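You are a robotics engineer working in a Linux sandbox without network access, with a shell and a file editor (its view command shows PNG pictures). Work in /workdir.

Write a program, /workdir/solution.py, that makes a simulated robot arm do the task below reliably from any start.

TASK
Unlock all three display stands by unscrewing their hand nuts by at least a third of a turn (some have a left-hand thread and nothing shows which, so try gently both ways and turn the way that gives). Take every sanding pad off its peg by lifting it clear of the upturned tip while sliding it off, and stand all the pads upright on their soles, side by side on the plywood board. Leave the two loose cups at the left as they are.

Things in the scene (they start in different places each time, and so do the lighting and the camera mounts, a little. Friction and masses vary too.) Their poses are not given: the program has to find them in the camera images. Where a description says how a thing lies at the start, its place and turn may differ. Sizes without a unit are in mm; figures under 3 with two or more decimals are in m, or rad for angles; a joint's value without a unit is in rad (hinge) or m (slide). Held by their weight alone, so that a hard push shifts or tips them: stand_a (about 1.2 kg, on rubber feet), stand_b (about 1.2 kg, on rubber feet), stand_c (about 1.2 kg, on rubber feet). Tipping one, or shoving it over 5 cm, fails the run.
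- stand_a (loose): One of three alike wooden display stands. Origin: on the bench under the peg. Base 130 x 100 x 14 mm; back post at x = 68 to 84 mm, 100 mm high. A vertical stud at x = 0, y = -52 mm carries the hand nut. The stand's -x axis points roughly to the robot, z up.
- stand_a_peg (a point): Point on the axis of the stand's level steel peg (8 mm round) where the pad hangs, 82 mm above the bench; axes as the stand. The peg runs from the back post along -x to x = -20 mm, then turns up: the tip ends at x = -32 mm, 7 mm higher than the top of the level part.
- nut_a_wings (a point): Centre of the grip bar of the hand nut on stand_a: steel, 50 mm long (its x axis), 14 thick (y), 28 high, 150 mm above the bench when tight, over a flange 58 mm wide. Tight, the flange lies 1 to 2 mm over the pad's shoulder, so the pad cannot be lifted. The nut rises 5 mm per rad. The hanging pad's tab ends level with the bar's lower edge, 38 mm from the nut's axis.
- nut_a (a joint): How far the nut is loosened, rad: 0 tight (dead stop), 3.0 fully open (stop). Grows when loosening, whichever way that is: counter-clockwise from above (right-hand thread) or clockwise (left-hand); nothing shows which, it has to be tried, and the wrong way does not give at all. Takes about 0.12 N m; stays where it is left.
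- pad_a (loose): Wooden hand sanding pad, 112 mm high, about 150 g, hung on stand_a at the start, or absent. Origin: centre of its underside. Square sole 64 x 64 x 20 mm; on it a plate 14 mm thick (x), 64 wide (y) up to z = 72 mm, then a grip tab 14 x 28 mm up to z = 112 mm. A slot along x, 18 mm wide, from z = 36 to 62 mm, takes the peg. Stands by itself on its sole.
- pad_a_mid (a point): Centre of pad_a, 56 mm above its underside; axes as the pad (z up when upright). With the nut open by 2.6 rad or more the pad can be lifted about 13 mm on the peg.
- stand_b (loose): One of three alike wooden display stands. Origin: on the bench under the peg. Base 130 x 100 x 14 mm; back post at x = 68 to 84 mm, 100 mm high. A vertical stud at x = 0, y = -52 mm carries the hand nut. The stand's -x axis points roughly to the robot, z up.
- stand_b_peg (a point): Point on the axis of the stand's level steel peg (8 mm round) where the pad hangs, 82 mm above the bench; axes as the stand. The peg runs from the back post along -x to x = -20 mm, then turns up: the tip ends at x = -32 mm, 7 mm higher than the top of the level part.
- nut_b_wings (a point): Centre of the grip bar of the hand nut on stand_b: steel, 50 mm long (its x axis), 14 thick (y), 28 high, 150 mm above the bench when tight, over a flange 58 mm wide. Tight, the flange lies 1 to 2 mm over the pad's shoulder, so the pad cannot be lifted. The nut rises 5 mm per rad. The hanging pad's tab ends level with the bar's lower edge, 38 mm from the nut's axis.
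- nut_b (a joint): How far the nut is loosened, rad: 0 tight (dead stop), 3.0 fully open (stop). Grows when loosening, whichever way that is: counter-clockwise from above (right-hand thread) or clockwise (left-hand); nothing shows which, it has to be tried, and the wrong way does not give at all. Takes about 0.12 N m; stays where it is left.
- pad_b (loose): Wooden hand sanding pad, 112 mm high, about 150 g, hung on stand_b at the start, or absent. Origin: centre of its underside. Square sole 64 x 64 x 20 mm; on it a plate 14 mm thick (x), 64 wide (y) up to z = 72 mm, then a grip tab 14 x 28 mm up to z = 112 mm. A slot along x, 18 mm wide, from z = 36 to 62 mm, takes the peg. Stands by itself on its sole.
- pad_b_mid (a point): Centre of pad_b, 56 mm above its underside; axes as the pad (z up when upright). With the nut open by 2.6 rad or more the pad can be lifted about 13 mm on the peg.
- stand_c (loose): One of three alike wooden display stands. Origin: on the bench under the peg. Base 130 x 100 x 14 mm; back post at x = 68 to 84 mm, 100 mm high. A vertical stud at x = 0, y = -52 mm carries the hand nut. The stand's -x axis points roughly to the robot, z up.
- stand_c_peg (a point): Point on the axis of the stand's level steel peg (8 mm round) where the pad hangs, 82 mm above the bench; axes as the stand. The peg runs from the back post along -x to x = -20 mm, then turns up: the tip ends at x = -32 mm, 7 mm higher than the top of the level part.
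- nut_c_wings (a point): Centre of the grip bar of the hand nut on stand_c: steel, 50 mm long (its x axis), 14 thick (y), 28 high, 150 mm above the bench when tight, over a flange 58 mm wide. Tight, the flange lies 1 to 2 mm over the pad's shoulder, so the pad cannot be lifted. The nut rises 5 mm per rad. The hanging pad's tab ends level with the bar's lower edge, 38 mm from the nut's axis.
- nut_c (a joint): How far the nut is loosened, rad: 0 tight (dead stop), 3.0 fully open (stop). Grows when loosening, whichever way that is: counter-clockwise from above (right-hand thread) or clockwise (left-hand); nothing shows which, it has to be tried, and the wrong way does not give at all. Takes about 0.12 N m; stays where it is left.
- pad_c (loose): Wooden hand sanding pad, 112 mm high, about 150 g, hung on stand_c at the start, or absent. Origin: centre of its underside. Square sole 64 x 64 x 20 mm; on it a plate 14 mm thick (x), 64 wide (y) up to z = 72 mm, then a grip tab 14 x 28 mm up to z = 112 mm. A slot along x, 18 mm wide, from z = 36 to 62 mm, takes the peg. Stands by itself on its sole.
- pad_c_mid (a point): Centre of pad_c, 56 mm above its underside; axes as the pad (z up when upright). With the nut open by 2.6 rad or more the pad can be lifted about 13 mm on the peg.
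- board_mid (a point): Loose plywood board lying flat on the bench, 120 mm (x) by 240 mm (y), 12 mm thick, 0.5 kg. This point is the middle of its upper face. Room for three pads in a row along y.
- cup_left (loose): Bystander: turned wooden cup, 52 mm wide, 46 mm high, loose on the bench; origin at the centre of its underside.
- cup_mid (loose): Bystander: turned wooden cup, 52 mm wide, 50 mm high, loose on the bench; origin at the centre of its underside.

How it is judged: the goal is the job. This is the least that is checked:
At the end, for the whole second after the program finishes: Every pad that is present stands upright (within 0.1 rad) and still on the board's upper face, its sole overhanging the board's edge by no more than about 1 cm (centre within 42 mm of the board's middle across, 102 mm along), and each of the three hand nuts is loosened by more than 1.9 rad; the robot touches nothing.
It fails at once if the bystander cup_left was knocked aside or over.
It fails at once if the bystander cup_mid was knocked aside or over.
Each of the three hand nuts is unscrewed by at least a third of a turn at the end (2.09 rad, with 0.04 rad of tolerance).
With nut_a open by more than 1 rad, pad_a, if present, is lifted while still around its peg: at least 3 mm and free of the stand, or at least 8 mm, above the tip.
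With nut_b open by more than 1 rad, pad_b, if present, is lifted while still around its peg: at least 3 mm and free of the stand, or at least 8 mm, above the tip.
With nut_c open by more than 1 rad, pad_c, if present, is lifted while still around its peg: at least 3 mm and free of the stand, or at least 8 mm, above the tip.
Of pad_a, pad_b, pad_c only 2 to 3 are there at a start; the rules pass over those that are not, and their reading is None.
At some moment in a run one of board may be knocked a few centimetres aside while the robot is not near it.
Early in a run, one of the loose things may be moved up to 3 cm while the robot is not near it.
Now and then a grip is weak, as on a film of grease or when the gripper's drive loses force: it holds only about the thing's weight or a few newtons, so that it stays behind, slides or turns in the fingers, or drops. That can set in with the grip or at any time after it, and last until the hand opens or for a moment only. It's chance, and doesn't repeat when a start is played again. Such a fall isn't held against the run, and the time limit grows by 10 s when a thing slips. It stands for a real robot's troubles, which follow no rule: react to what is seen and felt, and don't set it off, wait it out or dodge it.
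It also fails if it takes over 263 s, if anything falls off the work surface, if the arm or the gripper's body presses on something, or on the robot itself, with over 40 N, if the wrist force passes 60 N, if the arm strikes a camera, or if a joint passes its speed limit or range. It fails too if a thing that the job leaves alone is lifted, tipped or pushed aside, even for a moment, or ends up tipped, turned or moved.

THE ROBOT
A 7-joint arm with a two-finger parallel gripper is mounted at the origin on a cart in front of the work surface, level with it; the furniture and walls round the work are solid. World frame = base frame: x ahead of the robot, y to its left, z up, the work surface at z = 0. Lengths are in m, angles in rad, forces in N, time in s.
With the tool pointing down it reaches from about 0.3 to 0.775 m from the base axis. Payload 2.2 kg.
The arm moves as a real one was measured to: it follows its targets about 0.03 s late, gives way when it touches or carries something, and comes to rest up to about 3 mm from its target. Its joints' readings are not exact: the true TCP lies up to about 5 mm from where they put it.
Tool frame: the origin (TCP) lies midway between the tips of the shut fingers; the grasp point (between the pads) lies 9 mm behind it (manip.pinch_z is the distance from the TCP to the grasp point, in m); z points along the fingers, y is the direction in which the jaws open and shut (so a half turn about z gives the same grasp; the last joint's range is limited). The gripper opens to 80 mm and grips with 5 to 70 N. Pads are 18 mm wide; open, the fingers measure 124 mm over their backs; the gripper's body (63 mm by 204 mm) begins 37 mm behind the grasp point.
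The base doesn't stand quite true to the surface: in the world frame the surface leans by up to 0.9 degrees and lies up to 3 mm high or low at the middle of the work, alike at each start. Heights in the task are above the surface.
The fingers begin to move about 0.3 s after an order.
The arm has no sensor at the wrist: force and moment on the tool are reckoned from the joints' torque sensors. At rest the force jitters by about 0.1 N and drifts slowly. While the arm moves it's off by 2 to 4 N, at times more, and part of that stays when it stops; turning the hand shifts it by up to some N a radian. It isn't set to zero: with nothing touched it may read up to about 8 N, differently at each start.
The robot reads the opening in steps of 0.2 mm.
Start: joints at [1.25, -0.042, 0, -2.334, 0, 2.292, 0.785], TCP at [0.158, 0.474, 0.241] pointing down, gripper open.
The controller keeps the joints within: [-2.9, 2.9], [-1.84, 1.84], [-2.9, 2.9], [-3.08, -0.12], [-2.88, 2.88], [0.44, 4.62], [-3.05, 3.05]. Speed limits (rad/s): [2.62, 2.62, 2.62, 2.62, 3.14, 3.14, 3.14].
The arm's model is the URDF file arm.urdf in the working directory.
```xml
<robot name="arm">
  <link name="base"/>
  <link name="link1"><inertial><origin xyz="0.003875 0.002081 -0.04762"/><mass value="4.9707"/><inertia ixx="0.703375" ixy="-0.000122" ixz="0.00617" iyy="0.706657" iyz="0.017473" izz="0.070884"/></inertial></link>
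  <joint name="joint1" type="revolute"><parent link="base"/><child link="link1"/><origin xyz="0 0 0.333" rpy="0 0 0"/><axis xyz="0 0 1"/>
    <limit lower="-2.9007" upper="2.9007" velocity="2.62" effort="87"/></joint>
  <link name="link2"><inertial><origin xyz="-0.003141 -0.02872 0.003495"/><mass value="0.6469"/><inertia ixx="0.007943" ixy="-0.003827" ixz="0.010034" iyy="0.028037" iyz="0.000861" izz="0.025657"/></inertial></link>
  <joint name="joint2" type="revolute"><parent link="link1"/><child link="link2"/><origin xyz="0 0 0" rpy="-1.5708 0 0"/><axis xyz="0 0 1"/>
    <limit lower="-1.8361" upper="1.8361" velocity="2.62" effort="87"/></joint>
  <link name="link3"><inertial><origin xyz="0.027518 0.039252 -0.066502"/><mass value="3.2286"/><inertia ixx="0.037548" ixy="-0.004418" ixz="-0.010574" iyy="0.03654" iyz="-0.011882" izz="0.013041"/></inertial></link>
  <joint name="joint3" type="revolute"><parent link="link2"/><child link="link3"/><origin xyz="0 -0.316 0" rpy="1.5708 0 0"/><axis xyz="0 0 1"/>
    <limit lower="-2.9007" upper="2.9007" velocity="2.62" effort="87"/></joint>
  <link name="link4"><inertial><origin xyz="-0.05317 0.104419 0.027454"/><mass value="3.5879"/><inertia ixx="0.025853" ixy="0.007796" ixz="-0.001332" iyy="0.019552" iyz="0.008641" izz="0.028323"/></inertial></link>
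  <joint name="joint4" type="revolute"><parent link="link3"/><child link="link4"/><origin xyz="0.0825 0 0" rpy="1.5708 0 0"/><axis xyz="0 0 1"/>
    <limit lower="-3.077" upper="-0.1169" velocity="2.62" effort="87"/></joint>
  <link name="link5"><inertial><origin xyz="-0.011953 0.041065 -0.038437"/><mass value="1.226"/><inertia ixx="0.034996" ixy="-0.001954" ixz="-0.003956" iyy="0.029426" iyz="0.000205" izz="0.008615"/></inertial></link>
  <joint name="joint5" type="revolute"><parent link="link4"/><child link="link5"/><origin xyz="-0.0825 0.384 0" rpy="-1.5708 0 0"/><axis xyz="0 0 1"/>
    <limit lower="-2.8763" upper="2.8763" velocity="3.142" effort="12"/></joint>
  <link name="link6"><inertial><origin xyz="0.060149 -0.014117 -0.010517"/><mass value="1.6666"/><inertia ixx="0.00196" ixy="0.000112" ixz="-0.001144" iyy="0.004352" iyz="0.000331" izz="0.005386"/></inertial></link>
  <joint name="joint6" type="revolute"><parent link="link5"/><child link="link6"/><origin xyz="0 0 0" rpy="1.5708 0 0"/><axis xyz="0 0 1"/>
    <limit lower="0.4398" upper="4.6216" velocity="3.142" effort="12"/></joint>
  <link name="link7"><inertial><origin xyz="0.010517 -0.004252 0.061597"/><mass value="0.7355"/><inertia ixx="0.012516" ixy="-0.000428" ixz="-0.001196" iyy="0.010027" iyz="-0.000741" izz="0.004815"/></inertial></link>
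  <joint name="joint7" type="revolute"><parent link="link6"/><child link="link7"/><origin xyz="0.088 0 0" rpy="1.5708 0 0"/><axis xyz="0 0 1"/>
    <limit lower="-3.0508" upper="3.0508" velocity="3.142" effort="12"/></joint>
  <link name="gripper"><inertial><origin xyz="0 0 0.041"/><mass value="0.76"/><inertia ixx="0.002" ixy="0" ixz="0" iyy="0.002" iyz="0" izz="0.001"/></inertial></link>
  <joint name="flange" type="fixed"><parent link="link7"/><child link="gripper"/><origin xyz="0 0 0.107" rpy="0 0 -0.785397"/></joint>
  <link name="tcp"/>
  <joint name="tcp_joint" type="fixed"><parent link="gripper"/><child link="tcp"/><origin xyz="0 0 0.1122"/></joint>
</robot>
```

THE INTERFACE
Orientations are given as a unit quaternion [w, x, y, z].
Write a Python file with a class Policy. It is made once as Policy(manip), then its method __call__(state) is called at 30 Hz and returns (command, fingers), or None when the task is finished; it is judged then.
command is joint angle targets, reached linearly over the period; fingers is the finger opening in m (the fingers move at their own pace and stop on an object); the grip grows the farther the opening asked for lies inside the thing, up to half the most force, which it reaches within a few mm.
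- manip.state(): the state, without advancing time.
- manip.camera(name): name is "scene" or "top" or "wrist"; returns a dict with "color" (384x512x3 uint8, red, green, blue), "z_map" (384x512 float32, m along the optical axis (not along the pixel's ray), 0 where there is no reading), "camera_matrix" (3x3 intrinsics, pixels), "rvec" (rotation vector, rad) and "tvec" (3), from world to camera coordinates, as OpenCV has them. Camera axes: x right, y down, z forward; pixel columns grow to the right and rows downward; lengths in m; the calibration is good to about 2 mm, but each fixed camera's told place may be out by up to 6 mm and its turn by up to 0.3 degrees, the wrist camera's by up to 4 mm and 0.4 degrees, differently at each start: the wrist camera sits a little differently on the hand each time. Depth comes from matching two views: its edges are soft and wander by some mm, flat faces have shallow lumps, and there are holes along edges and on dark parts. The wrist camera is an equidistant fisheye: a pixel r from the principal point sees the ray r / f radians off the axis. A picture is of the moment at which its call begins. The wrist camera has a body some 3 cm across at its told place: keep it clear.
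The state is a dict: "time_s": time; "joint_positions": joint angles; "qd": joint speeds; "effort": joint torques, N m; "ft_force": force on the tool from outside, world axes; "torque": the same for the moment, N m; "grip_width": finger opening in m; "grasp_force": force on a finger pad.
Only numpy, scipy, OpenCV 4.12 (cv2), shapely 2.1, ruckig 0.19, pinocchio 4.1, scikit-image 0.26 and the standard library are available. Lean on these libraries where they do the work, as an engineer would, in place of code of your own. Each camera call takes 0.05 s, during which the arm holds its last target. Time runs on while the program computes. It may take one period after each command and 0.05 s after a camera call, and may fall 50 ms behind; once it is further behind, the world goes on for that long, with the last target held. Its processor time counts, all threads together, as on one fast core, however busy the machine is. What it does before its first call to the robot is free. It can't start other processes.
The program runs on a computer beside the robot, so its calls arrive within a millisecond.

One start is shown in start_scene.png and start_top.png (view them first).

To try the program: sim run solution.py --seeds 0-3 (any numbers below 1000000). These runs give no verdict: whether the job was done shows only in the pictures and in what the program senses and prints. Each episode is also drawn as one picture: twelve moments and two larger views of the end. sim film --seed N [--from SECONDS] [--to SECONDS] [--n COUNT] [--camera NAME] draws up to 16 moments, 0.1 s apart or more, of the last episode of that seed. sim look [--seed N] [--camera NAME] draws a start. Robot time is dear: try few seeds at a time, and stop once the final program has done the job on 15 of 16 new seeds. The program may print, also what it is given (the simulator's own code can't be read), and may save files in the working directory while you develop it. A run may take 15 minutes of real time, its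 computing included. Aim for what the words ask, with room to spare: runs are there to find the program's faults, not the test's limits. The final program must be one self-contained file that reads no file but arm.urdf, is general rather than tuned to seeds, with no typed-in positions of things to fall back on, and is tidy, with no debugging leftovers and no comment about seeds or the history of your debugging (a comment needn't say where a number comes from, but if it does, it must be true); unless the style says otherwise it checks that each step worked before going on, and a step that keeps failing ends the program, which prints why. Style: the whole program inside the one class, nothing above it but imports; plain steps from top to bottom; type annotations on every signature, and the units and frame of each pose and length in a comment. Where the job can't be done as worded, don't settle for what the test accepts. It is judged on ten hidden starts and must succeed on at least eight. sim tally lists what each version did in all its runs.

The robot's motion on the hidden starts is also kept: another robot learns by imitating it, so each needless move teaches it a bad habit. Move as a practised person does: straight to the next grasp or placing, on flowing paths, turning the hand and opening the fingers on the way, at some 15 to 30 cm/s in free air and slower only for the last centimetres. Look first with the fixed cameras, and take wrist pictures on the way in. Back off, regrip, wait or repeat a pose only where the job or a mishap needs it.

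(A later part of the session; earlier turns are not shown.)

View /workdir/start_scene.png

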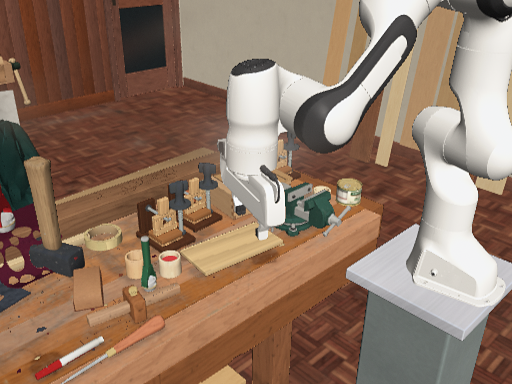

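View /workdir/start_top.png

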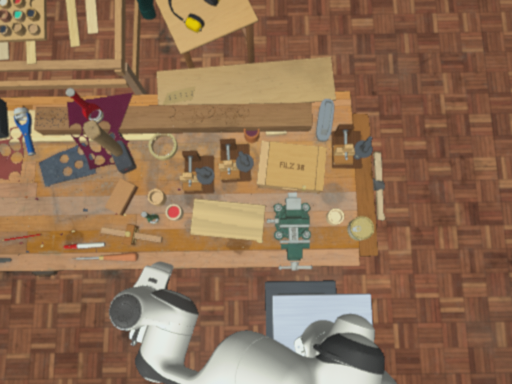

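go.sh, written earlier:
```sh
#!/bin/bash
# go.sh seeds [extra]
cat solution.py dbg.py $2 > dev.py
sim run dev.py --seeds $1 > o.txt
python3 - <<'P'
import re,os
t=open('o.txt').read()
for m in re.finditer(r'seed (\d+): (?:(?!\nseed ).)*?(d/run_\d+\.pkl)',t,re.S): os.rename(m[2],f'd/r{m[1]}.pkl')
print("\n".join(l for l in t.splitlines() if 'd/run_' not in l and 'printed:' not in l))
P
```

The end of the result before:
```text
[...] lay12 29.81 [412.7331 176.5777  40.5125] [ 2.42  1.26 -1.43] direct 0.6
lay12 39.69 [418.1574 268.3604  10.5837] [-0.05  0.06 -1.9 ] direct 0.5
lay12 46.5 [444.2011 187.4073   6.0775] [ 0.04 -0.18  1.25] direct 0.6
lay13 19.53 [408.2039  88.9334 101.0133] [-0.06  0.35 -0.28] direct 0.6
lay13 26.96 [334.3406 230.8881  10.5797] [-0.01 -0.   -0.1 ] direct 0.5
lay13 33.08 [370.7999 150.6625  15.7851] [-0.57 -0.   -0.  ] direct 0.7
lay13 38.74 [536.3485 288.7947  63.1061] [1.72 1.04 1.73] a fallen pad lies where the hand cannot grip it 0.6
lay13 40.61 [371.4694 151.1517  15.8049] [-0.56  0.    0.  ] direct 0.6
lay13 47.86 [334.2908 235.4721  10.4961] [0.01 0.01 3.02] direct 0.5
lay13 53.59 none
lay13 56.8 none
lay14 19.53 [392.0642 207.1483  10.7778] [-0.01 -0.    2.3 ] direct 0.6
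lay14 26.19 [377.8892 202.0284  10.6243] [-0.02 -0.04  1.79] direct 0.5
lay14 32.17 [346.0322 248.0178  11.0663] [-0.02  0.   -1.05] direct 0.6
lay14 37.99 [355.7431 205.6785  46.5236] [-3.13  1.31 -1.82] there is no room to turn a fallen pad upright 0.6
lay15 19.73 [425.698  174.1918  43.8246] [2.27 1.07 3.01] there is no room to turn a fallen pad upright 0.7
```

```bash
cd /workdir; python3 - <<'E'
from ed import *
rep('''        clear = new[np.min(above, axis=0) > 0.012]
''','''        clear = new[np.min(above, axis=0) > 0.012]
        for boxes, pose in self._known_shapes(None):
            clear = clear[self._distances(boxes, pose, clear) > 0.018]
''')
s=open('b.py').read()
s=s.replace("('drop12','drop13','lay12','lay13','lay14','lay15')","('drop13','lay14')").replace("if 'fallen' in l:","if 'fallen' in l and l.split()[0] in('37.99','19.03'):")
s+='''
        floor=p._samples(p.PAD,pad)[:,2].min()
        edges=[p._pose([0,0,.01],q*np.pi/2)*pin.exp6(np.array([0,0,0,np.pi/2,0,0])) for q in range(4)]
        for g in p._standing_grips(pad)+[e*p._pinch(y,l,[0,0,.023]) for e in edges for y in(0,np.pi) for l in(-.6,-.3,0,.3,.6)]:
            T=pad*g;tilt=np.arccos(-T.rotation[2,2])
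            if tilt<1.1: print('  tilt',tilt.round(2),p._coordinates(T).round(2),'floor',round((p._samples(p.HAND,T)[:,2].min()-floor)*1000,1),[round(p._clearance(p.HAND[i:i+1],T,ob)*1000) for i in range(5)],p._reachable(T),p._choose_place(-.079,g.inverse(),ob)[1])
'''
open('c.py','w').write(s)
E
python3 c.py
```

```text
drop13 19.03 [475.8183 -44.0005  37.9529] [-2.06  1.15 -1.95] a fallen pad lies where the hand cannot grip it 0.6
  tilt 0.68 [ 0.56 -0.04  0.02 -0.08  0.54 -0.43] floor 6.6 [11, 12, -32, 14, -14] True 0.012
  tilt 0.85 [ 0.56 -0.04  0.02 -0.19  0.72 -0.5 ] floor -0.8 [7, 12, -32, -3, -15] True 0.010728799917757575
  tilt 1.02 [ 0.56 -0.04  0.02 -0.34  0.89 -0.61] floor -14.2 [2, 12, -31, -30, -7] True 0.012
  tilt 1.02 [ 0.56 -0.04  0.02  2.8  -0.89  0.61] floor -10.4 [12, 2, -31, -30, 9] True 0.012
  tilt 0.85 [ 0.56 -0.04  0.02  2.96 -0.72  0.5 ] floor -0.8 [12, 7, -32, -3, 15] True 0.012
  tilt 0.68 [ 0.56 -0.04  0.02  3.07 -0.54  0.43] floor 6.6 [12, 11, -32, 14, 14] True 0.012
  tilt 0.62 [ 0.49 -0.06  0.04 -1.62  0.58 -0.23] floor 30.9 [20, 8, -27, -46, -5] True -0.09199999999999998
  tilt 0.91 [ 0.49 -0.06  0.04 -1.73  0.87 -0.31] floor 16.0 [18, 8, -29, -11, 0] True -0.09199999999999996
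  tilt 0.91 [ 0.49 -0.06  0.04  1.41 -0.87  0.31] floor 29.6 [8, 18, -29, -11, 24] True -0.09199999999999998
  tilt 0.62 [ 0.49 -0.06  0.04  1.52 -0.58  0.23] floor 30.9 [8, 20, -27, -46, 30] True -0.09199999999999998
  tilt 0.99 [ 0.49 -0.04  0.05 -1.21 -0.95 -0.34] floor 38.3 [8, -7, -29, -5, 30] False -0.09199999999999998
  tilt 0.7 [ 0.49 -0.04  0.05 -1.34 -0.66 -0.25] floor 43.5 [11, -4, -21, 23, 30] False -0.09199999999999996
  tilt 0.42 [ 0.49 -0.04  0.05 -1.41 -0.37 -0.21] floor 44.4 [19, 5, -16, 30, 29] True -0.09199999999999998
  tilt 0.21 [ 0.49 -0.04  0.05 -1.48 -0.08 -0.2 ] floor 46.4 [24, 10, -9, 30, 14] True -0.09199999999999996
  tilt 0.3 [ 0.49 -0.03  0.05 -1.53  0.22 -0.2 ] floor 45.3 [23, 12, -2, 2, -2] True -0.09199999999999998
  tilt 0.3 [ 0.49 -0.03  0.05  1.61 -0.22  0.2 ] floor 45.3 [12, 23, -2, 2, 30] True -0.092
  tilt 0.21 [ 0.49 -0.04  0.05  1.67  0.08  0.2 ] floor 46.4 [10, 24, -9, 30, 29] True -0.09200000000000001
  tilt 0.42 [ 0.49 -0.04  0.05  1.73  0.37  0.21] floor 44.4 [5, 19, -16, 30, 3] True -0.09200000000000001
  tilt 0.7 [ 0.49 -0.04  0.05  1.81  0.66  0.25] floor 43.5 [-4, 11, -21, 23, -13] True -0.09199999999999998
  tilt 0.99 [ 0.49 -0.04  0.05  1.93  0.95  0.34] floor 21.6 [-7, 8, -29, -5, -14] True -0.09199999999999998
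lay14 37.99 [355.7431 205.6785  46.5236] [-3.13  1.31 -1.82] there is no room to turn a fallen pad upright 0.6
  tilt 0.63 [ 0.38  0.28  0.02  1.31  0.63 -0.  ] floor 7.1 [10, 0, 4, 30, 30] True -0.013484319295166754
  tilt 0.83 [ 0.38  0.28  0.02  1.31  0.83 -0.  ] floor -4.8 [10, 0, 1, 19, 30] True -0.004472270828343866
  tilt 1.03 [ 0.38  0.29  0.02  1.31  1.03 -0.01] floor -26.8 [10, 0, 1, -5, 30] True 0.006528926888724079
  tilt 1.03 [ 0.38  0.29  0.02  4.45 -1.03  0.01] floor 6.1 [0, 10, 1, -5, 30] True 0.012
  tilt 0.83 [ 0.38  0.28  0.02  4.45 -0.83  0.  ] floor 6.3 [0, 10, 1, 19, 30] True 0.012
  tilt 0.63 [ 0.38  0.28  0.02  4.45 -0.63  0.  ] floor 7.1 [0, 10, 4, 30, 30] True 0.012
  tilt 0.99 [ 0.37  0.21  0.04 -0.61  0.92 -0.44] floor -10.0 [5, 13, -16, -28, -7] True -0.09199999999999998
  tilt 0.99 [ 0.37  0.21  0.04  2.53 -0.92  0.44] floor 2.5 [13, 5, -16, -28, 30] True -0.09199999999999998
  tilt 1.0 [ 0.34  0.22  0.04  0.1  -0.93 -0.44] floor 2.1 [19, 21, 4, 30, 30] True -0.09199999999999998
  tilt 1.0 [0.34 0.22 0.04 3.24 0.93 0.44] floor -8.7 [21, 19, 4, 30, 30] True -0.09200000000000001
  tilt 0.65 [ 0.36  0.22  0.06 -0.08 -0.58 -0.31] floor 33.4 [30, 26, 4, 30, 30] True -0.09199999999999998
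  tilt 0.4 [ 0.36  0.22  0.06 -0.18 -0.29 -0.27] floor 34.6 [30, 27, 11, 30, 30] True -0.09199999999999996
  tilt 0.26 [ 0.36  0.22  0.06 -0.26 -0.   -0.26] floor 36.8 [30, 28, 13, 30, 30] True -0.09199999999999998
  tilt 0.39 [ 0.36  0.22  0.06 -0.33  0.29 -0.27] floor 34.7 [30, 27, 4, 30, 30] True -0.09199999999999996
  tilt 0.64 [ 0.35  0.22  0.06 -0.43  0.57 -0.31] floor 33.4 [30, 26, -5, 14, 16] True -0.09199999999999998
  tilt 0.64 [ 0.35  0.22  0.06  2.71 -0.57  0.31] floor 33.4 [26, 30, -5, 14, 30] True -0.09200000000000001
  tilt 0.39 [ 0.36  0.22  0.06  2.81 -0.29  0.27] floor 34.7 [27, 30, 4, 30, 30] True -0.09200000000000001
  tilt 0.26 [0.36 0.22 0.06 2.89 0.   0.26] floor 36.8 [28, 30, 13, 30, 30] True -0.09200000000000001
  tilt 0.4 [0.36 0.22 0.06 2.96 0.29 0.27] floor 34.6 [27, 30, 11, 30, 30] True -0.09199999999999998
  tilt 0.65 [0.36 0.22 0.06 3.06 0.58 0.31] floor 33.4 [26, 30, 4, 30, 30] True -0.09199999999999998
```

```bash
cd /workdir; python3 - <<'E'
from ed import *
rep("raised = cloud[cloud[:, 2] > 0.022]","raised = cloud[cloud[:, 2] > 0.027]")
s=open('c.py').read().replace("('drop13','lay14')","('lay14',)")
i=s.index("            if tilt<1.1");s=s[:i]+'''            if tilt<1.1 and g.translation[2]>.07:
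                for P in [T]+[p._pose([0,0,z])*T*p._pose([0,0,-.035]) for z in(0,.04,.08)]:
                    d=p._distances(p.HAND,P,ob);print(round(tilt,2),round(d.min()*1000),ob[d.argmin()],d.argmin()<len(p.clutter),end=' | ')
                print()
'''
open('c.py','w').write(s)
E
python3 c.py; python3 b.py | grep -v direct
```

```text
lay14 37.99 [356.7067 205.3748  46.6361] [-3.13  1.31 -1.8 ] direct 0.7
0.63 5 [0.5022 0.3463 0.097 ] False | 0.63 5 [0.5022 0.3463 0.097 ] False | 0.63 -2 [0.4991 0.364  0.179 ] False | 0.63 4 [0.5006 0.3551 0.179 ] False | 
0.83 2 [0.5006 0.3551 0.097 ] False | 0.83 -6 [0.4975 0.3729 0.097 ] False | 0.83 -2 [0.4991 0.364  0.179 ] False | 0.83 -6 [0.4975 0.3729 0.179 ] False | 
1.03 -5 [0.4012 0.5506 0.1298] True | 1.03 -12 [0.4944 0.3906 0.097 ] False | 1.03 -2 [0.4991 0.364  0.097 ] False | 1.03 -11 [0.4944 0.3906 0.179 ] False | 
1.03 -5 [0.4012 0.5506 0.1298] True | 1.03 -12 [0.4944 0.3906 0.097 ] False | 1.03 -2 [0.4991 0.364  0.097 ] False | 1.03 -11 [0.4944 0.3906 0.179 ] False | 
0.83 2 [0.5006 0.3551 0.097 ] False | 0.83 -6 [0.4975 0.3729 0.097 ] False | 0.83 -2 [0.4991 0.364  0.179 ] False | 0.83 -6 [0.4975 0.3729 0.179 ] False | 
0.63 5 [0.5022 0.3463 0.097 ] False | 0.63 5 [0.5022 0.3463 0.097 ] False | 0.63 -2 [0.4991 0.364  0.179 ] False | 0.63 4 [0.5006 0.3551 0.179 ] False | 
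drop12 16.59 [381.305  181.0508  30.9059] [1.57 0.01 1.98] there is no room to turn a fallen pad upright 1.3
drop13 19.03 none
lay13 53.59 none
lay13 56.8 none
lay15 19.73 [425.698  174.1918  43.8246] [2.27 1.07 3.01] there is no room to turn a fallen pad upright 0.8
```

```bash
cd /workdir; python3 - <<'E'
from ed import *
rep("self._distances(boxes, pose, clear) > 0.018]","self._distances(boxes[-3:], pose, clear) > 0.016]")
s=open('b.py').read()
s=s.replace("('drop12','drop13','lay12','lay13','lay14','lay15')","('drop12','lay15')")
s+='''
        print(p.board.translation)
        for turn in np.arange(8)*np.pi/4:
            lay=p._pose([0,0,0],turn)*pin.SE3(pad.rotation,np.zeros(3))*p._pose([0,0,-.05]);lo=p._samples(p.PAD,lay)[:,2].min();lay=p._pose(p._apply(p.board,np.array([0,0,.001-lo])))*lay
            print('tab',lay.rotation[:,2].round(1),'padclear',round(p._clearance(p.PAD,lay,ob)*1000),ob[p._distances(p.PAD,lay,ob).argmin()])
            for g in p._standing_grips(lay):
              T=lay*g;tilt=np.arccos(-T.rotation[2,2])
              if tilt<1.1 and T.rotation[2,0]>0 and g.translation[2]>.07: print('     tilt',tilt.round(2),[round(p._hand_room(P,ob,.012)*1000) for P in [T]+[p._pose([0,0,z])*T*p._pose([0,0,-.035]) for z in(0,.04,.08)]],p._reachable(T),round(p._choose_place(-.079,g.inverse(),ob)[1],3),end=';')
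            print()
'''
open('c.py','w').write(s)
E
python3 c.py
```

```text
drop12 16.59 [381.305  181.0508  30.9059] [1.57 0.01 1.98] there is no room to turn a fallen pad upright 1.3
[0.4188 0.3401 0.0114]
tab [0.9 0.4 0. ] padclear 30 [0.508  0.3289 0.014 ]
     tilt 0.97 [-33, -27, -26, -23] True 0.012;     tilt 0.77 [-42, -35, -30, -12] True 0.012;     tilt 0.57 [-41, -25, -20, 2] True 0.012;     tilt 0.37 [-20, -8, 4, 15] True 0.012;
tab [0.4 0.9 0. ] padclear 30 [0.4291 0.4643 0.0361]
     tilt 0.97 [-28, -17, -15, 1] True 0.012;     tilt 0.77 [-16, -15, -9, -1] True 0.012;     tilt 0.57 [-12, -9, -15, 1] True 0.012;     tilt 0.37 [-8, -13, -11, 8] True 0.012;
tab [-0.4  0.9  0. ] padclear 30 [0.5087 0.3122 0.014 ]
     tilt 0.97 [14, 15, 27, 30] False 0.012;     tilt 0.77 [25, 27, 30, 30] False 0.012;     tilt 0.57 [26, 30, 30, 30] False 0.012;     tilt 0.37 [26, 30, 30, 30] False 0.012;
tab [-0.9  0.4  0. ] padclear 30 [0.508  0.3289 0.014 ]
     tilt 0.97 [26, 30, 30, 30] True 0.012;     tilt 0.77 [26, 30, 30, 30] True 0.012;     tilt 0.57 [26, 30, 30, 30] False 0.012;     tilt 0.37 [27, 30, 30, 30] True 0.012;
tab [-0.9 -0.4  0. ] padclear 30 [0.508  0.3289 0.014 ]
     tilt 0.97 [26, 30, 30, 30] False 0.012;     tilt 0.77 [26, 30, 30, 30] False 0.012;     tilt 0.57 [26, 30, 30, 30] True 0.012;     tilt 0.37 [27, 30, 30, 30] True 0.012;
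tab [-0.4 -0.9  0. ] padclear 30 [0.5207 0.3866 0.014 ]
     tilt 0.97 [-8, -8, 26, 30] True 0.012;     tilt 0.77 [24, 27, 30, 30] True 0.012;     tilt 0.57 [21, 30, 30, 30] True 0.012;     tilt 0.37 [12, 27, 22, 30] True 0.012;
tab [ 0.4 -0.9  0. ] padclear 30 [0.5094 0.2955 0.014 ]
     tilt 0.97 [-31, -31, -31, -24] True 0.012;     tilt 0.77 [-22, -26, -30, -13] True 0.012;     tilt 0.57 [-20, -19, -24, -2] True 0.012;     tilt 0.37 [-11, -9, 0, 15] True 0.012;
tab [ 0.9 -0.4  0. ] padclear 30 [0.508  0.3289 0.014 ]
     tilt 0.97 [-31, -31, -32, -24] True 0.012;     tilt 0.77 [-44, -33, -30, -13] True 0.012;     tilt 0.57 [-30, -19, -30, -3] True 0.012;     tilt 0.37 [-16, -13, -15, 7] True 0.012;
lay15 19.73 [425.698  174.1918  43.8246] [2.27 1.07 3.01] there is no room to turn a fallen pad upright 0.8
[0.4011 0.3105 0.0094]
tab [ 0.7  0.7 -0.3] padclear 30 [0.5174 0.3658 0.014 ]
     tilt 0.96 [-38, -37, -42, -28] True 0.012;     tilt 0.79 [-49, -49, -24, -16] True 0.012;
tab [-0.   1.  -0.3] padclear 30 [0.3901 0.1749 0.028 ]
     tilt 0.96 [-18, -12, -1, 2] False 0.012;     tilt 0.79 [-8, -12, -3, -9] False 0.012;
tab [-0.7  0.7 -0.3] padclear 30 [0.3901 0.1749 0.028 ]
     tilt 0.96 [-18, -10, 16, 30] False 0.012;     tilt 0.79 [-8, 1, 30, 30] True 0.012;
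tab [-1.  -0.  -0.3] padclear 30 [0.5174 0.3658 0.014 ]
     tilt 0.96 [-18, 2, 30, 30] True 0.012;     tilt 0.79 [-8, 16, 30, 30] True 0.012;
tab [-0.7 -0.7 -0.3] padclear 30 [0.5317 0.3122 0.014 ]
     tilt 0.96 [-18, 2, 30, 30] False 0.012;     tilt 0.79 [-8, 16, 30, 30] False 0.012;
tab [ 0.  -1.  -0.3] padclear 30 [0.3901 0.1749 0.028 ]
     tilt 0.96 [-26, -17, -2, 30] True 0.012;     tilt 0.79 [-8, -1, 25, 30] True 0.012;
tab [ 0.7 -0.7 -0.3] padclear 30 [0.5302 0.2789 0.014 ]
     tilt 0.96 [-18, -10, -14, -4] True 0.012;     tilt 0.79 [-13, -9, -1, 12] True 0.012;
tab [ 1.   0.  -0.3] padclear 30 [0.5174 0.3658 0.014 ]
     tilt 0.96 [-45, -35, -42, -22] True 0.012;     tilt 0.79 [-49, -46, -23, -5] True 0.012;
```

```bash
cd /workdir; python3 - <<'E'
from ed import *
rep('''        for y, turn in product((0, along, 0.07), np.array([0, 1, -1, 2, -2, 3, -3, 4]) * np.pi / 4):
            lay = self._pose([0, 0, 0], turn) * pin.SE3(pad.rotation, np.zeros(3)) * self._pose([0, 0, -0.05])
            lowest = self._samples(self.PAD, lay)[:, 2].min()  # m, from the pad's middle
            lay = self._pose(self._apply(self.board, np.array([0, y, 0.001 - lowest]))) * lay
''','''        # Pad frame: the directions that point up when it lies on one of its four sides.
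        ups = np.array([[0, 1, 0], [0, -1, 0], [0.965, 0, -0.262], [-0.965, 0, -0.262]])
        up = pad.rotation @ ups[np.argmax(ups @ pad.rotation[2])]
        level = pin.Quaternion.FromTwoVectors(up, np.array([0, 0, 1.0])).matrix() @ pad.rotation
        lying = pin.SE3(level, level @ [0, 0, -0.05])  # with its middle at the world's origin
        z = 0.001 - self._samples(self.PAD, lying)[:, 2].min()  # m, board frame, like x and y
        turns = np.array([0, 1, -1, 2, -2, 3, -3, 4]) * np.pi / 4
        for x, y, turn in product((0, -0.03), (0, 0.06, -0.06), turns):
            lay = self.board * self._pose([x, y, z], turn) * lying
''')
rep('''            joints, miss = self._solve(self._pose_at(coordinates), joints, 5)
        return miss < 0.001''','''            joints = self._solve(self._pose_at(coordinates), joints, 4)[0]
        return self._solve(tool, joints, 12)[1] < 0.001''')
rep("np.linspace(self.goal, self._coordinates(tool), 7)","np.linspace(self.goal, self._coordinates(tool), 9)")
E
python3 b.py | grep -v direct
cat > lay2.py <<'E'

_B2=Policy
class Policy(_B2):
    """one pad only: after placing it is tipped over on purpose, twice"""
    force=False
    def _choose_grip(s,pad,g,ob,along,*a):
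        if s.force and along is not None: s.force=False;return None
        return super()._choose_grip(pad,g,ob,along,*a)
    def _run(s):
        s._calibrate_wrist_camera();s._survey();s.fingers=s.OPEN;t=[x for x in s.stands if x.has_pad][-1]
        yield from s._unscrew(t)
        ob=yield from s._unhook(t);yield from s._carry(s._place_for_held(0.,ob),ob)
        rng=np.random.default_rng();k=int(abs(s.board.translation[1])*1e6)%2
        R=pin.rpy.rpyToMatrix(*((0,-1.0,0) if k else (-1.0,0,0.5)))
        yield from s._rise(.2,.01)
        yield from s._move(pin.SE3(R,s.board.translation+[0.02,-.04,.09 if k else .06])*s.held.inverse());s.held=None
        yield from s._release();print('DROP',k,round(s.state['time_s'],1));yield from s._withdraw();s.force=True
        yield from s._deliver(None,-s.PITCH,s.board.translation.copy());print('RECOVERED',round(s.state['time_s'],1));yield from s._check_row()
E
./go.sh 15-18 lay2.py; python3 su.py 15 16 17 18| grep -vE 'min pull| way '
```

```text
drop12 16.59 [381.305  181.0508  30.9059] [1.57 0.01 1.98] relay y0 tab->[-0.403   0.9152  0.    ] 0.9
drop13 19.03 [475.6733 -50.9086  33.815 ] [ 3.12  1.39 -3.08] a fallen pad lies where the hand cannot grip it 0.9
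lay13 53.59 none
lay13 56.8 none
lay15 19.73 [425.698  174.1918  43.8246] [2.27 1.07 3.01] relay y0.06 tab->[ 0.0753  0.9621 -0.262 ] 0.8
seed 15: ran (16.97 s, 0.51 s of it while the program computed)
  peaks (forces smoothed over 0.04 s; joint_speed as a share of its limit): {'wrist_N': 10.33, 'joint_speed': 0.92}
    DROP 1 13.7
    Giving up: a fallen pad lies where the hand cannot grip it.
seed 16: ran (20.82 s, 0.42 s of it while the program computed)
  peaks (forces smoothed over 0.04 s; joint_speed as a share of its limit): {'wrist_N': 22.1, 'joint_speed': 0.69}
    DROP 0 14.9
    Trying again at 19.3 s: the hand met resistance.
    Giving up: the hand met resistance.
seed 17: ran (23.27 s, 0.35 s of it while the program computed)
  peaks (forces smoothed over 0.04 s; joint_speed as a share of its limit): {'wrist_N': 10.69, 'joint_speed': 0.89}
    Trying again at 4.9 s: the nut gives neither way.
    DROP 1 20.1
    Giving up: a fallen pad lies where the hand cannot grip it.
seed 18: ran (20.07 s, 0.57 s of it while the program computed)
  peaks (forces smoothed over 0.04 s; joint_speed as a share of its limit): {'wrist_N': 23.63, 'joint_speed': 0.65}
    DROP 0 14.0
    Trying again at 18.5 s: the hand met resistance.
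    Giving up: the hand met resistance.
seed 15 drawn, picture: /workdir/pics/film_46_15.png
seed 16 drawn, picture: /workdir/pics/film_46_16.png
seed 17 drawn, picture: /workdir/pics/film_46_17.png
seed 18 drawn, picture: /workdir/pics/film_46_18.png
4 run
--- 15
 15.21 fallen [415.4 291.3  10.4] rpy[0.009 0.007 3.048]
 15.21 cpu 0.679 
 15.21 on board [ 16.9 -17.9   0.2] rpy[0.009 0.007 3.025] 387
--- 16
 16.70 fallen [317.9 264.3  40.3] rpy[ 1.57   0.01  -2.647]
 16.70 grasp [ 0.313   0.273   0.0545  0.4944 -0.0096  0.0012] [0.     0.0142 0.01  ]
 16.70 cpu 0.591 deliver/lay_on_board/pick_up/pick_up/move/follow
 16.70 on board [ -1.1 -14.7  31.3] rpy[ 1.57   0.01  -2.647] 310
  jolt 19.22 [-3.8 -3.   9.5] deliver/lay_on_board/pick_up/pick_up/grasp/move/follow
  weak 7 (19.28, 'deliver/withdraw/rise/shift/follow') (19.48, 'deliver/withdraw/rise/shift/follow')
--- 17
 21.62 fallen [334.3 271.9  10.2] rpy[-0.005  0.003 -0.019]
 21.62 cpu 0.517 
 21.62 on board [ 23.5 -12.    0. ] rpy[-0.005  0.003  0.084] 388
--- 18
 15.72 fallen [314.5 296.4  42.4] rpy[ 1.569 -0.005 -2.681]
 15.72 grasp [ 0.3101  0.3053  0.0567  3.6021 -0.005  -0.0016] [0.     0.0142 0.01  ]
 15.72 cpu 0.963 deliver/lay_on_board/pick_up/pick_up/move/follow
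 15.72 on board [  2.5 -14.9  31.8] rpy[ 1.569 -0.005 -2.695] 569
  jolt 18.47 [-3.3 -1.5 11.9] deliver/lay_on_board/pick_up/pick_up/grasp/move/follow
  weak 7 (18.53, 'deliver/withdraw/rise/shift/follow') (18.73, 'deliver/withdraw/rise/shift/follow')
```

```bash
cd /workdir; python3 lg.py 17 2.7 5 1 | cut -c1-120;  python3 lg.py 17 | head -14
```

```text
2.73 [559. 245. 160.] yaw-0.408 +0.004 e [-1.  -0.5  0.9] F [ 5.6 -1.5 -1.1] Tz+0.96 e7+1.06 w42.1 g0 unscrew/grasp/move
2.76 [559. 245. 156.] yaw-0.416 +0.003 e [-0.9 -0.5  0.8] F [ 5.5 -1.8 -1.8] Tz+1.01 e7+1.09 w42.1 g0 unscrew/grasp/move
2.79 [559. 245. 153.] yaw-0.423 +0.003 e [-0.9 -0.5  0.7] F [ 5.8 -1.4 -0.9] Tz+1.00 e7+1.08 w42.1 g0 unscrew/grasp/move
2.83 [559. 245. 150.] yaw-0.429 +0.002 e [-0.9 -0.5  0.4] F [ 5.5 -0.2 -0.5] Tz+0.80 e7+0.86 w42.1 g0 unscrew/grasp/foll
2.86 [560. 245. 148.] yaw-0.434 +0.002 e [-0.9 -0.5  0.1] F [ 5.3 -0.2 -0.8] Tz+0.72 e7+0.80 w42.1 g0 unscrew/grasp/foll
2.89 [560. 245. 146.] yaw-0.438 +0.001 e [-0.8 -0.6 -0.3] F [ 5.3 -0.5 -0.7] Tz+0.78 e7+0.86 w42.1 g0 unscrew/grasp/foll
2.92 [560. 245. 145.] yaw-0.441 +0.001 e [-0.8 -0.6 -0.7] F [ 4.9 -0.7 -1.3] Tz+0.76 e7+0.85 w42.1 g0 unscrew/grasp/foll
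2.96 [560. 245. 144.] yaw-0.443 -0.000 e [-0.7 -0.6 -1.1] F [ 4.8 -0.8 -1.9] Tz+0.73 e7+0.82 w42.1 g0 unscrew/grasp/foll
2.99 [560. 245. 144.] yaw-0.443 -0.000 e [-0.7 -0.5 -1.5] F [ 4.9 -0.2 -1.9] Tz+0.70 e7+0.82 w42.1 g0 unscrew/grasp/foll
3.02 [560. 245. 144.] yaw-0.443 -0.001 e [-0.6 -0.5 -1.7] F [ 5.1 -0.2 -2. ] Tz+0.72 e7+0.84 w42.1 g0 unscrew/grasp/foll
3.06 [560. 245. 144.] yaw-0.443 -0.001 e [-0.6 -0.4 -1.6] F [ 4.5 -0.5 -1.7] Tz+0.72 e7+0.86 w42.1 g0 unscrew/grasp/foll
3.09 [560. 245. 144.] yaw-0.443 -0.001 e [-0.4 -0.3 -1.4] F [ 4.6 -0.3 -1.9] Tz+0.70 e7+0.80 w42.1 g0 unscrew/grasp
3.12 [560. 245. 144.] yaw-0.443 -0.001 e [-0.2 -0.2 -1.2] F [ 4.8 -0.3 -1.6] Tz+0.70 e7+0.82 w40.8 g0 unscrew/grasp
3.16 [560. 245. 144.] yaw-0.443 -0.001 e [-0.1 -0.1 -1. ] F [ 4.7 -0.4 -1.7] Tz+0.70 e7+0.85 w38.6 g0 unscrew/grasp
3.19 [560. 245. 144.] yaw-0.443 -0.001 e [-0.  -0.2 -1. ] F [ 4.7 -0.3 -1.6] Tz+0.70 e7+0.84 w35.9 g0 unscrew/grasp
3.23 [560. 245. 144.] yaw-0.443 -0.001 e [-0.  -0.2 -1. ] F [ 4.7 -0.5 -1.8] Tz+0.71 e7+0.87 w32.7 g0 unscrew/grasp
3.26 [560. 245. 144.] yaw-0.443 -0.001 e [-0.  -0.2 -1. ] F [ 4.8 -0.4 -1.7] Tz+0.72 e7+0.84 w29.5 g0 unscrew/grasp
3.29 [560. 245. 144.] yaw-0.443 -0.001 e [-0.  -0.2 -1. ] F [ 4.7 -0.5 -1.8] Tz+0.73 e7+0.85 w26.3 g0 unscrew/grasp
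3.33 [560. 245. 144.] yaw-0.443 -0.001 e [-0.  -0.2 -1. ] F [ 4.9 -0.4 -1.7] Tz+0.72 e7+0.87 w22.9 g0 unscrew/grasp
3.36 [560. 245. 144.] yaw-0.443 -0.001 e [-0.  -0.2 -1. ] F [ 4.9 -0.5 -1.8] Tz+0.72 e7+0.86 w19.7 g0 unscrew/grasp
3.39 [560. 245. 144.] yaw-0.443 -0.001 e [-0.  -0.2 -1. ] F [ 4.7 -0.6 -1.5] Tz+0.73 e7+0.84 w16.2 g0 unscrew/grasp
3.42 [560. 245. 144.] yaw-0.443 -0.001 e [-0.  -0.1 -1. ] F [ 6.4  1.8 -3.4] Tz+0.56 e7+0.83 w13.8 g35 unscrew/grasp
3.46 [560. 245. 144.] yaw-0.443 -0.002 e [-0.   0.1 -1. ] F [ 6.3 -0.4 -3.5] Tz+0.60 e7+0.69 w13.8 g35 unscrew/grasp
3.49 [560. 245. 144.] yaw-0.443 -0.002 e [-0.  0. -1.] F [ 6.2  0.2 -3.4] Tz+0.65 e7+0.76 w13.8 g35 unscrew/grasp
3.52 [560. 245. 144.] yaw-0.443 -0.002 e [-0.  0. -1.] F [ 6.3  0.4 -3.7] Tz+0.67 e7+0.74 w13.8 g35 unscrew/grasp
3.56 [560. 245. 143.] yaw-0.443 -0.002 e [-0.   0.  -0.9] F [ 6.4 -0.1 -3.6] Tz+0.68 e7+0.80 w13.8 g35 unscrew/find_way/
3.59 [560. 245. 143.] yaw-0.443 -0.002 e [-0.   0.  -0.7] F [ 6.4 -0.4 -3.2] Tz+0.68 e7+0.78 w13.8 g35 unscrew/find_way/
3.62 [560. 245. 143.] yaw-0.443 -0.002 e [-0.   0.  -0.1] F [ 6.2 -0.1 -2. ] Tz+0.68 e7+0.75 w13.8 g35 unscrew/find_way/
3.66 [560. 245. 142.] yaw-0.443 -0.002 e [-0.   0.   0.8] F [ 5.9 -0.1 -0.5] Tz+0.68 e7+0.78 w13.8 g35 unscrew/find_way/
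3.69 [560. 245. 141.] yaw-0.443 -0.002 e [0.  0.  1.7] F [ 5.3 -0.8  1.4] Tz+0.67 e7+0.76 w13.8 g35 unscrew/find_way/fin
3.73 [560. 245. 140.] yaw-0.443 -0.002 e [0.  0.  2.5] F [ 4.7 -0.9  2.8] Tz+0.68 e7+0.77 w13.8 g35 unscrew/find_way/fin
3.76 [560. 245. 139.] yaw-0.443 -0.003 e [0.  0.  3.1] F [ 4.6 -1.1  3.9] Tz+0.68 e7+0.80 w13.8 g35 unscrew/find_way/fin
3.79 [560. 245. 139.] yaw-0.443 -0.003 e [0.  0.  3.5] F [ 4.4 -1.1  4.8] Tz+0.69 e7+0.77 w13.8 g35 unscrew/find_way/fin
3.83 [560. 245. 139.] yaw-0.443 -0.003 e [0.  0.  3.7] F [ 4.2 -1.2  5.1] Tz+0.70 e7+0.80 w13.8 g35 unscrew/find_way/fin
3.86 [560. 245. 139.] yaw-0.441 -0.004 e [0.1 0.  3.7] F [ 4.2 -1.5  5.4] Tz+0.69 e7+0.61 w13.8 g35 unscrew/find_way/fin
3.89 [560. 245. 139.] yaw-0.437 -0.008 e [0.  0.  3.7] F [ 4.4 -1.1  5.1] Tz+0.66 e7+0.47 w13.8 g35 unscrew/find_way/fin
3.92 [560. 245. 139.] yaw-0.429 -0.010 e [0.  0.1 3.7] F [ 4.6 -1.5  5.3] Tz+0.63 e7+0.47 w13.8 g35 unscrew/find_way/fin
3.96 [560. 245. 139.] yaw-0.419 -0.012 e [0.  0.1 3.7] F [ 5.2 -1.5  5.4] Tz+0.58 e7+0.49 w13.8 g35 unscrew/find_way/fin
3.99 [560. 245. 139.] yaw-0.409 -0.013 e [0.1 0.1 3.7] F [ 5.  -1.6  5.3] Tz+0.52 e7+0.43 w13.8 g35 unscrew/find_way/fin
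4.03 [560. 245. 139.] yaw-0.399 -0.014 e [0.1 0.1 3.7] F [ 4.4 -1.4  5.2] Tz+0.32 e7+0.21 w14.0 g35 unscrew/find_way/fin
4.06 [560. 245. 139.] yaw-0.400 -0.008 e [0.1 0.  3.7] F [ 4.9 -1.2  4.8] Tz+0.40 e7+0.52 w14.0 g35 unscrew/find_way/fin
4.09 [560. 245. 139.] yaw-0.401 -0.007 e [ 0.2 -0.   3.7] F [ 4.6 -0.4  4.6] Tz+0.35 e7+0.49 w14.0 g35 unscrew/find_way/
4.12 [560. 245. 139.] yaw-0.406 -0.004 e [ 0.2 -0.   3.7] F [ 4.5 -0.7  4.9] Tz+0.40 e7+0.61 w14.0 g35 unscrew/find_way/
4.16 [560. 245. 139.] yaw-0.414 -0.001 e [ 0.2 -0.   3.7] F [ 4.6 -0.9  5. ] Tz+0.49 e7+0.65 w14.0 g35 unscrew/find_way/
4.19 [560. 245. 139.] yaw-0.423 +0.001 e [ 0.1 -0.   3.7] F [ 4.5 -1.2  5.3] Tz+0.63 e7+0.72 w13.8 g35 unscrew/find_way/
4.22 [560. 245. 139.] yaw-0.433 +0.002 e [ 0.2 -0.   3.7] F [ 4.2 -1.5  6.2] Tz+0.80 e7+0.85 w13.8 g35 unscrew/find_way/
4.26 [560. 245. 139.] yaw-0.443 +0.003 e [ 0.1 -0.   3.7] F [ 3.8 -1.5  7.1] Tz+0.85 e7+0.93 w13.8 g35 unscrew/find_way/
4.29 [560. 245. 139.] yaw-0.453 +0.005 e [ 0.1 -0.   3.7] F [ 3.6 -2.   7.9] Tz+1.04 e7+1.13 w13.8 g35 unscrew/find_way/
4.33 [560. 245. 139.] yaw-0.463 +0.006 e [0.1 0.  3.7] F [ 3.7 -2.2  8.5] Tz+1.24 e7+1.33 w13.8 g35 unscrew/find_way/fin
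4.36 [560. 245. 139.] yaw-0.473 +0.008 e [0.2 0.  3.7] F [ 3.5 -2.5  9.8] Tz+1.33 e7+1.44 w13.8 g35 unscrew/find_way/fin
4.39 [560. 245. 139.] yaw-0.473 +0.001 e [0.2 0.  3.8] F [ 3.1 -2.9  9.4] Tz+1.29 e7+1.20 w13.8 g35 unscrew/find_way/fin
4.42 [560. 245. 139.] yaw-0.471 -0.001 e [0.2 0.  3.8] F [ 3.2 -3.2  9.9] Tz+1.33 e7+1.18 w13.8 g35 unscrew/find_way/fin
4.46 [560. 245. 139.] yaw-0.467 -0.004 e [0.2 0.  3.8] F [ 3.2 -3.2  9.8] Tz+1.29 e7+1.07 w13.8 g35 unscrew/find_way/fin
4.49 [560. 245. 139.] yaw-0.459 -0.007 e [0.2 0.  3.7] F [ 3.2 -3.2  9.6] Tz+1.15 e7+0.96 w13.8 g35 unscrew/find_way/fin
4.53 [560. 245. 139.] yaw-0.449 -0.009 e [0.1 0.  3.7] F [ 3.9 -2.8  8.5] Tz+1.01 e7+0.86 w13.8 g35 unscrew/find_way/fin
4.56 [560. 245. 139.] yaw-0.439 -0.010 e [0.1 0.1 3.7] F [ 4.2 -2.6  7.7] Tz+0.99 e7+0.87 w13.8 g35 unscrew/find_way/fin
4.59 [560. 245. 139.] yaw-0.429 -0.010 e [0.1 0.1 3.7] F [ 4.6 -2.7  7.3] Tz+0.87 e7+0.85 w13.8 g35 unscrew/find_way/fin
4.62 [560. 245. 139.] yaw-0.419 -0.011 e [0.1 0.1 3.7] F [ 4.7 -2.8  7.1] Tz+0.78 e7+0.73 w13.8 g35 unscrew/find_way/fin
4.66 [560. 245. 139.] yaw-0.409 -0.013 e [0.1 0.1 3.7] F [ 4.3 -2.7  6.6] Tz+0.55 e7+0.45 w13.8 g35 unscrew/find_way/fin
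4.69 [560. 245. 139.] yaw-0.399 -0.014 e [0.1 0.1 3.7] F [ 4.3 -2.9  6.7] Tz+0.48 e7+0.43 w14.0 g35 unscrew/find_way/fin
4.72 [560. 245. 139.] yaw-0.389 -0.015 e [0.1 0.1 3.7] F [ 4.3 -3.2  6.5] Tz+0.39 e7+0.32 w14.0 g36 unscrew/find_way/fin
4.76 [560. 245. 139.] yaw-0.379 -0.016 e [0.1 0.1 3.7] F [ 4.6 -3.5  5.8] Tz+0.30 e7+0.22 w14.0 g36 unscrew/find_way/fin
4.79 [560. 245. 139.] yaw-0.369 -0.017 e [ 0.3 -0.2  3.7] F [ 6.3 -4.   4.7] Tz+0.46 e7+0.33 w14.0 g36 unscrew/find_way/
4.83 [560. 245. 139.] yaw-0.359 -0.016 e [ 0.7 -0.5  3.7] F [ 6.1 -3.6  6.3] Tz+0.52 e7+0.45 w14.0 g35 unscrew/find_way/
4.86 [560. 245. 139.] yaw-0.349 -0.016 e [ 0.9 -0.6  3.7] F [ 5.9 -3.2  5.9] Tz+0.42 e7+0.38 w14.0 g36 unscrew/find_way/
4.89 [560. 245. 139.] yaw-0.339 -0.016 e [ 1.  -0.7  3.7] F [ 7.2 -3.5  5.1] Tz+0.39 e7+0.30 w14.0 g36 unscrew/find_way/
4.92 [560. 245. 139.] yaw-0.339 -0.010 e [ 1.1 -0.9  3.7] F [ 7.2 -3.4  5. ] Tz+0.46 e7+0.56 w14.0 g36 unscrew/release
4.96 [560. 245. 139.] yaw-0.339 -0.009 e [ 1.3 -1.   3.7] F [ 6.6 -2.7  5.3] Tz+0.44 e7+0.42 w14.0 g35 unscrew/release
4.99 [560. 245. 139.] yaw-0.339 -0.009 e [ 1.3 -1.   3.7] F [ 6.2 -3.   5.3] Tz+0.45 e7+0.41 w14.0 g35 unscrew/release
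  0.00 board top [328.9 317.2  11.4] rpy[ 0.    0.   -0.08]
  0.00 shift [ 0.391  -0.5197 -2.4908]
  0.00 stand [594.6 -82.7   0. ] rpy[ 0.     0.    -0.124] [ 0.5881 -0.1343  0.164 ] 0.93 True
  0.00 stand [558.8 295.7   0. ] rpy[ 0.   0.  -0.1] [0.5536 0.244  0.164 ] -0.29 True
  0.00 stand [524.3 422.1   0. ] rpy[ 0.     0.    -0.004] [0.524  0.3701 0.164 ] 0.83 False
  0.00 cpu 0.29 unscrew/move/follow
  2.14 nut [560.0926 245.1122 163.5152] -0.443
  2.14 opening 0.0 seen 0.0 nut [560.0926 245.1122 163.5152]
  7.53 nut [557.6805 245.9713 163.607 ] -0.427
  7.53 opening 0.0 seen 0.02 nut [557.6805 245.9713 163.607 ]
 10.57 way -1 dz 0.31 first wrong angle -0.06 T right 0.45 T wrong -0.47 press 5.0 11.4
 12.61 turn -2.8 min pull -0.08 tool err (2+0.4j)
 13.04 opening 2.8 seen 2.79 nut [559.6758 245.8448 177.4477]
 14.49 stand [559.2 297.8  -0.6] rpy[ 0.    -0.     0.009] pad [-1.7  0.2 24.7] rpy[ 0. -0.  0.]
```

```bash
cd /workdir; python3 - <<'E'
from ed import *
rep("((first, 0.1, 0.38), (-first, 0.13, 0.6), (first, 0.13, 0.6)):","((first, 0.1, 0.45), (-first, 0.13, 0.9), (first, 0.13, 0.9)):  # rad, N m")
fn('_unscrew','''
    def _unscrew(self, stand: SimpleNamespace) -> Generator:
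        """Opens a nut, taking a new grip if the wrist runs out of range or the bar slips."""
        aim, enough = (2.8, 2.45) if stand.has_pad else (2.5, 2.3)  # rad
        tight = None  # m, world z of the tight nut's top
        way = 0  # +1 loosens counter-clockwise from above, -1 clockwise
        for _ in range(self.TRIES):
            try:
                yield from self._move(self._bar_grasp(stand, self.LOOK_Z), blend=0.008)
                self._see_nut(stand, self._cloud("wrist"))
                tight = tight or stand.nut[2]
                self._check_opening(stand, stand.nut[2] - tight, 0.12)
                if stand.opened >= enough + 0.1:
                    return
                yield from self._grasp(self._bar_grasp(stand, stand.nut[2] - 0.020, keep_side=True))
                start = self.goal.copy()  # hand coordinates
                if stand.opened < 0.3:
                    way = yield from self._find_way(-way)
                yield from self._turn(start, way, aim - stand.opened)
                stand.opened += way * (self.goal[3] - start[3])
                stand.nut[:2], stand.bar = (start[:2] + self.goal[:2]) / 2, self.goal[3]
                yield from self._release()
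                stand.nut[2] = np.median(self._bar_face(stand, self._cloud("wrist"))[:, 2])
                self._check_opening(stand, stand.nut[2] - tight, 0.27)
                yield from self._rise(self.LOOK_Z, blend=0.032)
                if stand.opened >= enough:
                    return
            except self.Mishap as reason:
                stand.bar = self._setpoint()[3]
                yield from self._back_off(reason)
        raise RuntimeError("a nut does not come loose")
''')
fn('_check_opening','''
    def _check_opening(self, stand: SimpleNamespace, rise: float, tolerance: float) -> None:
        """Goes by the nut's rise (m) as seen if that belies the hand's turn by a tolerance (rad)."""
        if abs(rise / self.NUT_LEAD - stand.opened) > tolerance:
            stand.opened = max(rise / self.NUT_LEAD, 0.0)
''')
rep('''from the hand coordinates start.

        Stops short at the end of the wrist's range, if the nut does not rise with the hand, or
        if the bar prises the jaws apart.
        """''','''from the hand coordinates start, or to the wrist's limit."""''')
rep('''                yield from self._stop(3)
''','''                yield from self._stop(3)
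                raise self.Mishap("the nut does not follow the hand")
''')
rep('''                print(f"Trying again at {self.state['time_s']:.1f} s: {reason}.")
                near = self._tool().translation
                self.held = None
                yield from self._stop(8)
                yield from self._release()
                yield from self._withdraw()
''','''                near = self._tool().translation
                yield from self._back_off(reason)
''')
rep('''    # ---------------------------------------------------------------- the nuts''','''    def _back_off(self, reason: Exception) -> Generator:
        """After a mishap: stops, stops pressing, lets go and gets clear."""
        print(f"Trying again at {self.state['time_s']:.1f} s: {reason}.")
        self.held = None
        yield from self._stop(8)
        self._start_stroke(self.goal + np.r_[self._sag(), 0, 0, 0])
        yield from self._release()
        yield from self._withdraw()

    # ---------------------------------------------------------------- the nuts''')
rep("yield from self._rise(self.LOOK_Z, blend=0.045)","yield from self._rise(self.LOOK_Z, blend=0.035)")
rep('''[0, 0, 0.023])
                 for edge, yaw, lean in product(edges, (0, np.pi), np.linspace(-0.6, 0.6, 5))]''','''[aside, 0, 0.023])
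                 for edge, asides in zip(edges, 2 * [(-0.022, 0.022), (0,)])  # beside the plate, if it is there
                 for aside, yaw, lean in product(asides, (0, np.pi), np.linspace(-0.6, 0.6, 5))]
        grips = [grip for grip in grips  # the fingers must miss the plate
                 if self._clearance(self.HAND[:2], grip, self._samples(self.PAD[1:2], self._pose([0, 0, 0.016]))) > 0.002]''')
rep('''        force = np.array(self.state["ft_force"])
''','''        forces = deque([self.state["ft_force"]], maxlen=15)  # N, world axes; the reading drifts
''')
rep('''            if np.linalg.norm(self.state["ft_force"] - force) > push:''','''            forces.append(self.state["ft_force"])
            if np.linalg.norm(forces[-1] - forces[0]) > push:''')
rep("A change of the force on the tool by more than push (N) is a mishap.","A change of the force on the tool by more than push (N) in half a second is a mishap.")
rep("from contextlib","from collections import deque\nfrom contextlib")
rep('''        yield from self._follow(blend=0.014, push=7.0)
''','''        for command in self._follow(blend=0.03, push=8.0):  # so far the peg still catches the pad
            yield command
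            if self.state["grasp_force"] < self.FIRM:
                yield from self._stop(1)
                raise self.Mishap("the grip has gone weak")
        yield from self._follow(blend=0.014, push=8.0)
''')
rep("def _check_opening(s,t,r)","def _check_opening(s,t,r,k)",'dbg.py');rep("super()._check_opening(t,r)","super()._check_opening(t,r,k)",'dbg.py')
rep("(0,-1.0,0)","(0,-1.3,0)",'lay2.py');rep("if s.force and along is not None","if s.force and along is not None and pad.rotation[2,2]<.5",'lay2.py');rep(".09 if k",".10 if k",'lay2.py')
E
./go.sh 15-18 lay2.py; python3 su.py 15 16 17 18| grep -vE 'min pull'
```

```text
seed 15: ran (11.72 s, 0.17 s of it while the program computed)
  peaks (forces smoothed over 0.04 s; joint_speed as a share of its limit): {'wrist_N': 10.34, 'joint_speed': 0.6}
    Giving up: the grip has gone weak.
seed 16: ran (34.53 s, 1.02 s of it while the program computed)
  peaks (forces smoothed over 0.04 s; joint_speed as a share of its limit): {'wrist_N': 11.58, 'joint_speed': 0.88}
    DROP 0 14.5
    RECOVERED 32.8
seed 17: ran (40.36 s, 1.04 s of it while the program computed)
  peaks (forces smoothed over 0.04 s; joint_speed as a share of its limit): {'wrist_N': 11.19, 'joint_speed': 0.94}
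    DROP 0 20.1
    RECOVERED 38.6
seed 18: ran (33.4 s, 1.05 s of it while the program computed)
  peaks (forces smoothed over 0.04 s; joint_speed as a share of its limit): {'wrist_N': 10.01, 'joint_speed': 0.85}
    DROP 0 14.0
    RECOVERED 31.7
seed 15 drawn, picture: /workdir/pics/film_50_15.png
seed 16 drawn, picture: /workdir/pics/film_50_16.png
seed 17 drawn, picture: /workdir/pics/film_50_17.png
seed 18 drawn, picture: /workdir/pics/film_50_18.png
4 run
--- 15
  4.17 way -1 dz 0.36 first wrong angle -0.0 T right 0.15 T wrong 0.04 press 5.0 9.3

  weak 1 (10.39, 'unhook/stop') (10.39, 'unhook/stop')
--- 16
  4.17 way 1 dz 0.37 first wrong angle 0.0 T right 0.33 T wrong 0.0 press 5.0 11.4
 16.36 fallen [316.  260.5  40.5] rpy[ 1.571  0.003 -2.721]
 16.36 grasp [0.2918 0.2606 0.0547 3.5626 0.0028 0.0006] [0.022  0.0142 0.01  ]
 16.36 cpu 0.573 deliver/lay_on_board/pick_up/pick_up/move/follow
 24.39 fallen [339.1 234.3  40.7] rpy[ 1.57   0.012 -2.695]
 24.39 grasp [ 0.3023  0.3112  0.0405  2.0051  0.7695 -0.0172] [-0.     -0.0003  0.0853]
 24.39 cpu 0.544 deliver/pick_up/pick_up/move/follow
 31.93 on board [  1.7 -67.1   0.1] rpy[-0.     0.009 -3.128] 401
 33.18 on board [ -0.6 -69.7  -0.2] rpy[-0.     0.009 -3.128] 374
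--- 17
  4.62 way -1 dz 0.33 second wrong angle -0.064 T right 0.62 T wrong -0.47 press 5.0 14.2
 21.94 fallen [317.5 271.9  41.7] rpy[ 1.569  0.    -2.669]
 21.94 grasp [ 0.2934  0.2707  0.0559  3.6139  0.0003 -0.002 ] [0.022  0.0142 0.01  ]
 21.94 cpu 0.563 deliver/lay_on_board/pick_up/pick_up/move/follow
 30.01 fallen [360.1 264.9  41.7] rpy[ 1.572  0.002 -1.996]
 30.01 grasp [ 0.2825  0.3     0.0413  2.7147  0.7721 -0.0024] [-0.     -0.0003  0.0853]
 30.01 cpu 0.596 deliver/pick_up/pick_up/move/follow
 37.76 on board [  2.4 -70.9  -0.5] rpy[-0.008  0.009  3.132] 424
 39.01 on board [  0.7 -70.3  -0.6] rpy[-0.008  0.009 -3.131] 350
  jolt 32.06 [ 2.  -2.8 -5.8] deliver/pick_up/pick_up/move/follow
--- 18
  4.13 way -1 dz 0.34 first wrong angle -0.0 T right 0.24 T wrong 0.06 press 5.0 9.8
 15.82 fallen [321.3 295.9  42.3] rpy[ 1.569 -0.006 -2.643]
 15.82 grasp [0.2972 0.2942 0.0567 0.4988 0.0055 0.0019] [0.022  0.0142 0.01  ]
 15.82 cpu 0.566 deliver/lay_on_board/pick_up/pick_up/move/follow
 23.27 fallen [371.9 264.1  42.7] rpy[ 1.57   0.016 -2.632]
 23.27 grasp [ 0.3303  0.3386  0.0424  2.0645  0.7699 -0.0227] [-0.     -0.0003  0.0853]
 23.27 cpu 0.562 deliver/pick_up/pick_up/move/follow
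 29.78 cpu 0.069 deliver/set_down/move/follow
 30.80 on board [  3.1 -81.3  -0.9] rpy[-0.008  0.017 -3.137] 360
 32.05 on board [  1.7 -81.3  -0.4] rpy[-0.008  0.017 -3.13 ] 291
  weak 1 (12.12, 'rise/shift/follow') (12.12, 'rise/shift/follow')
```

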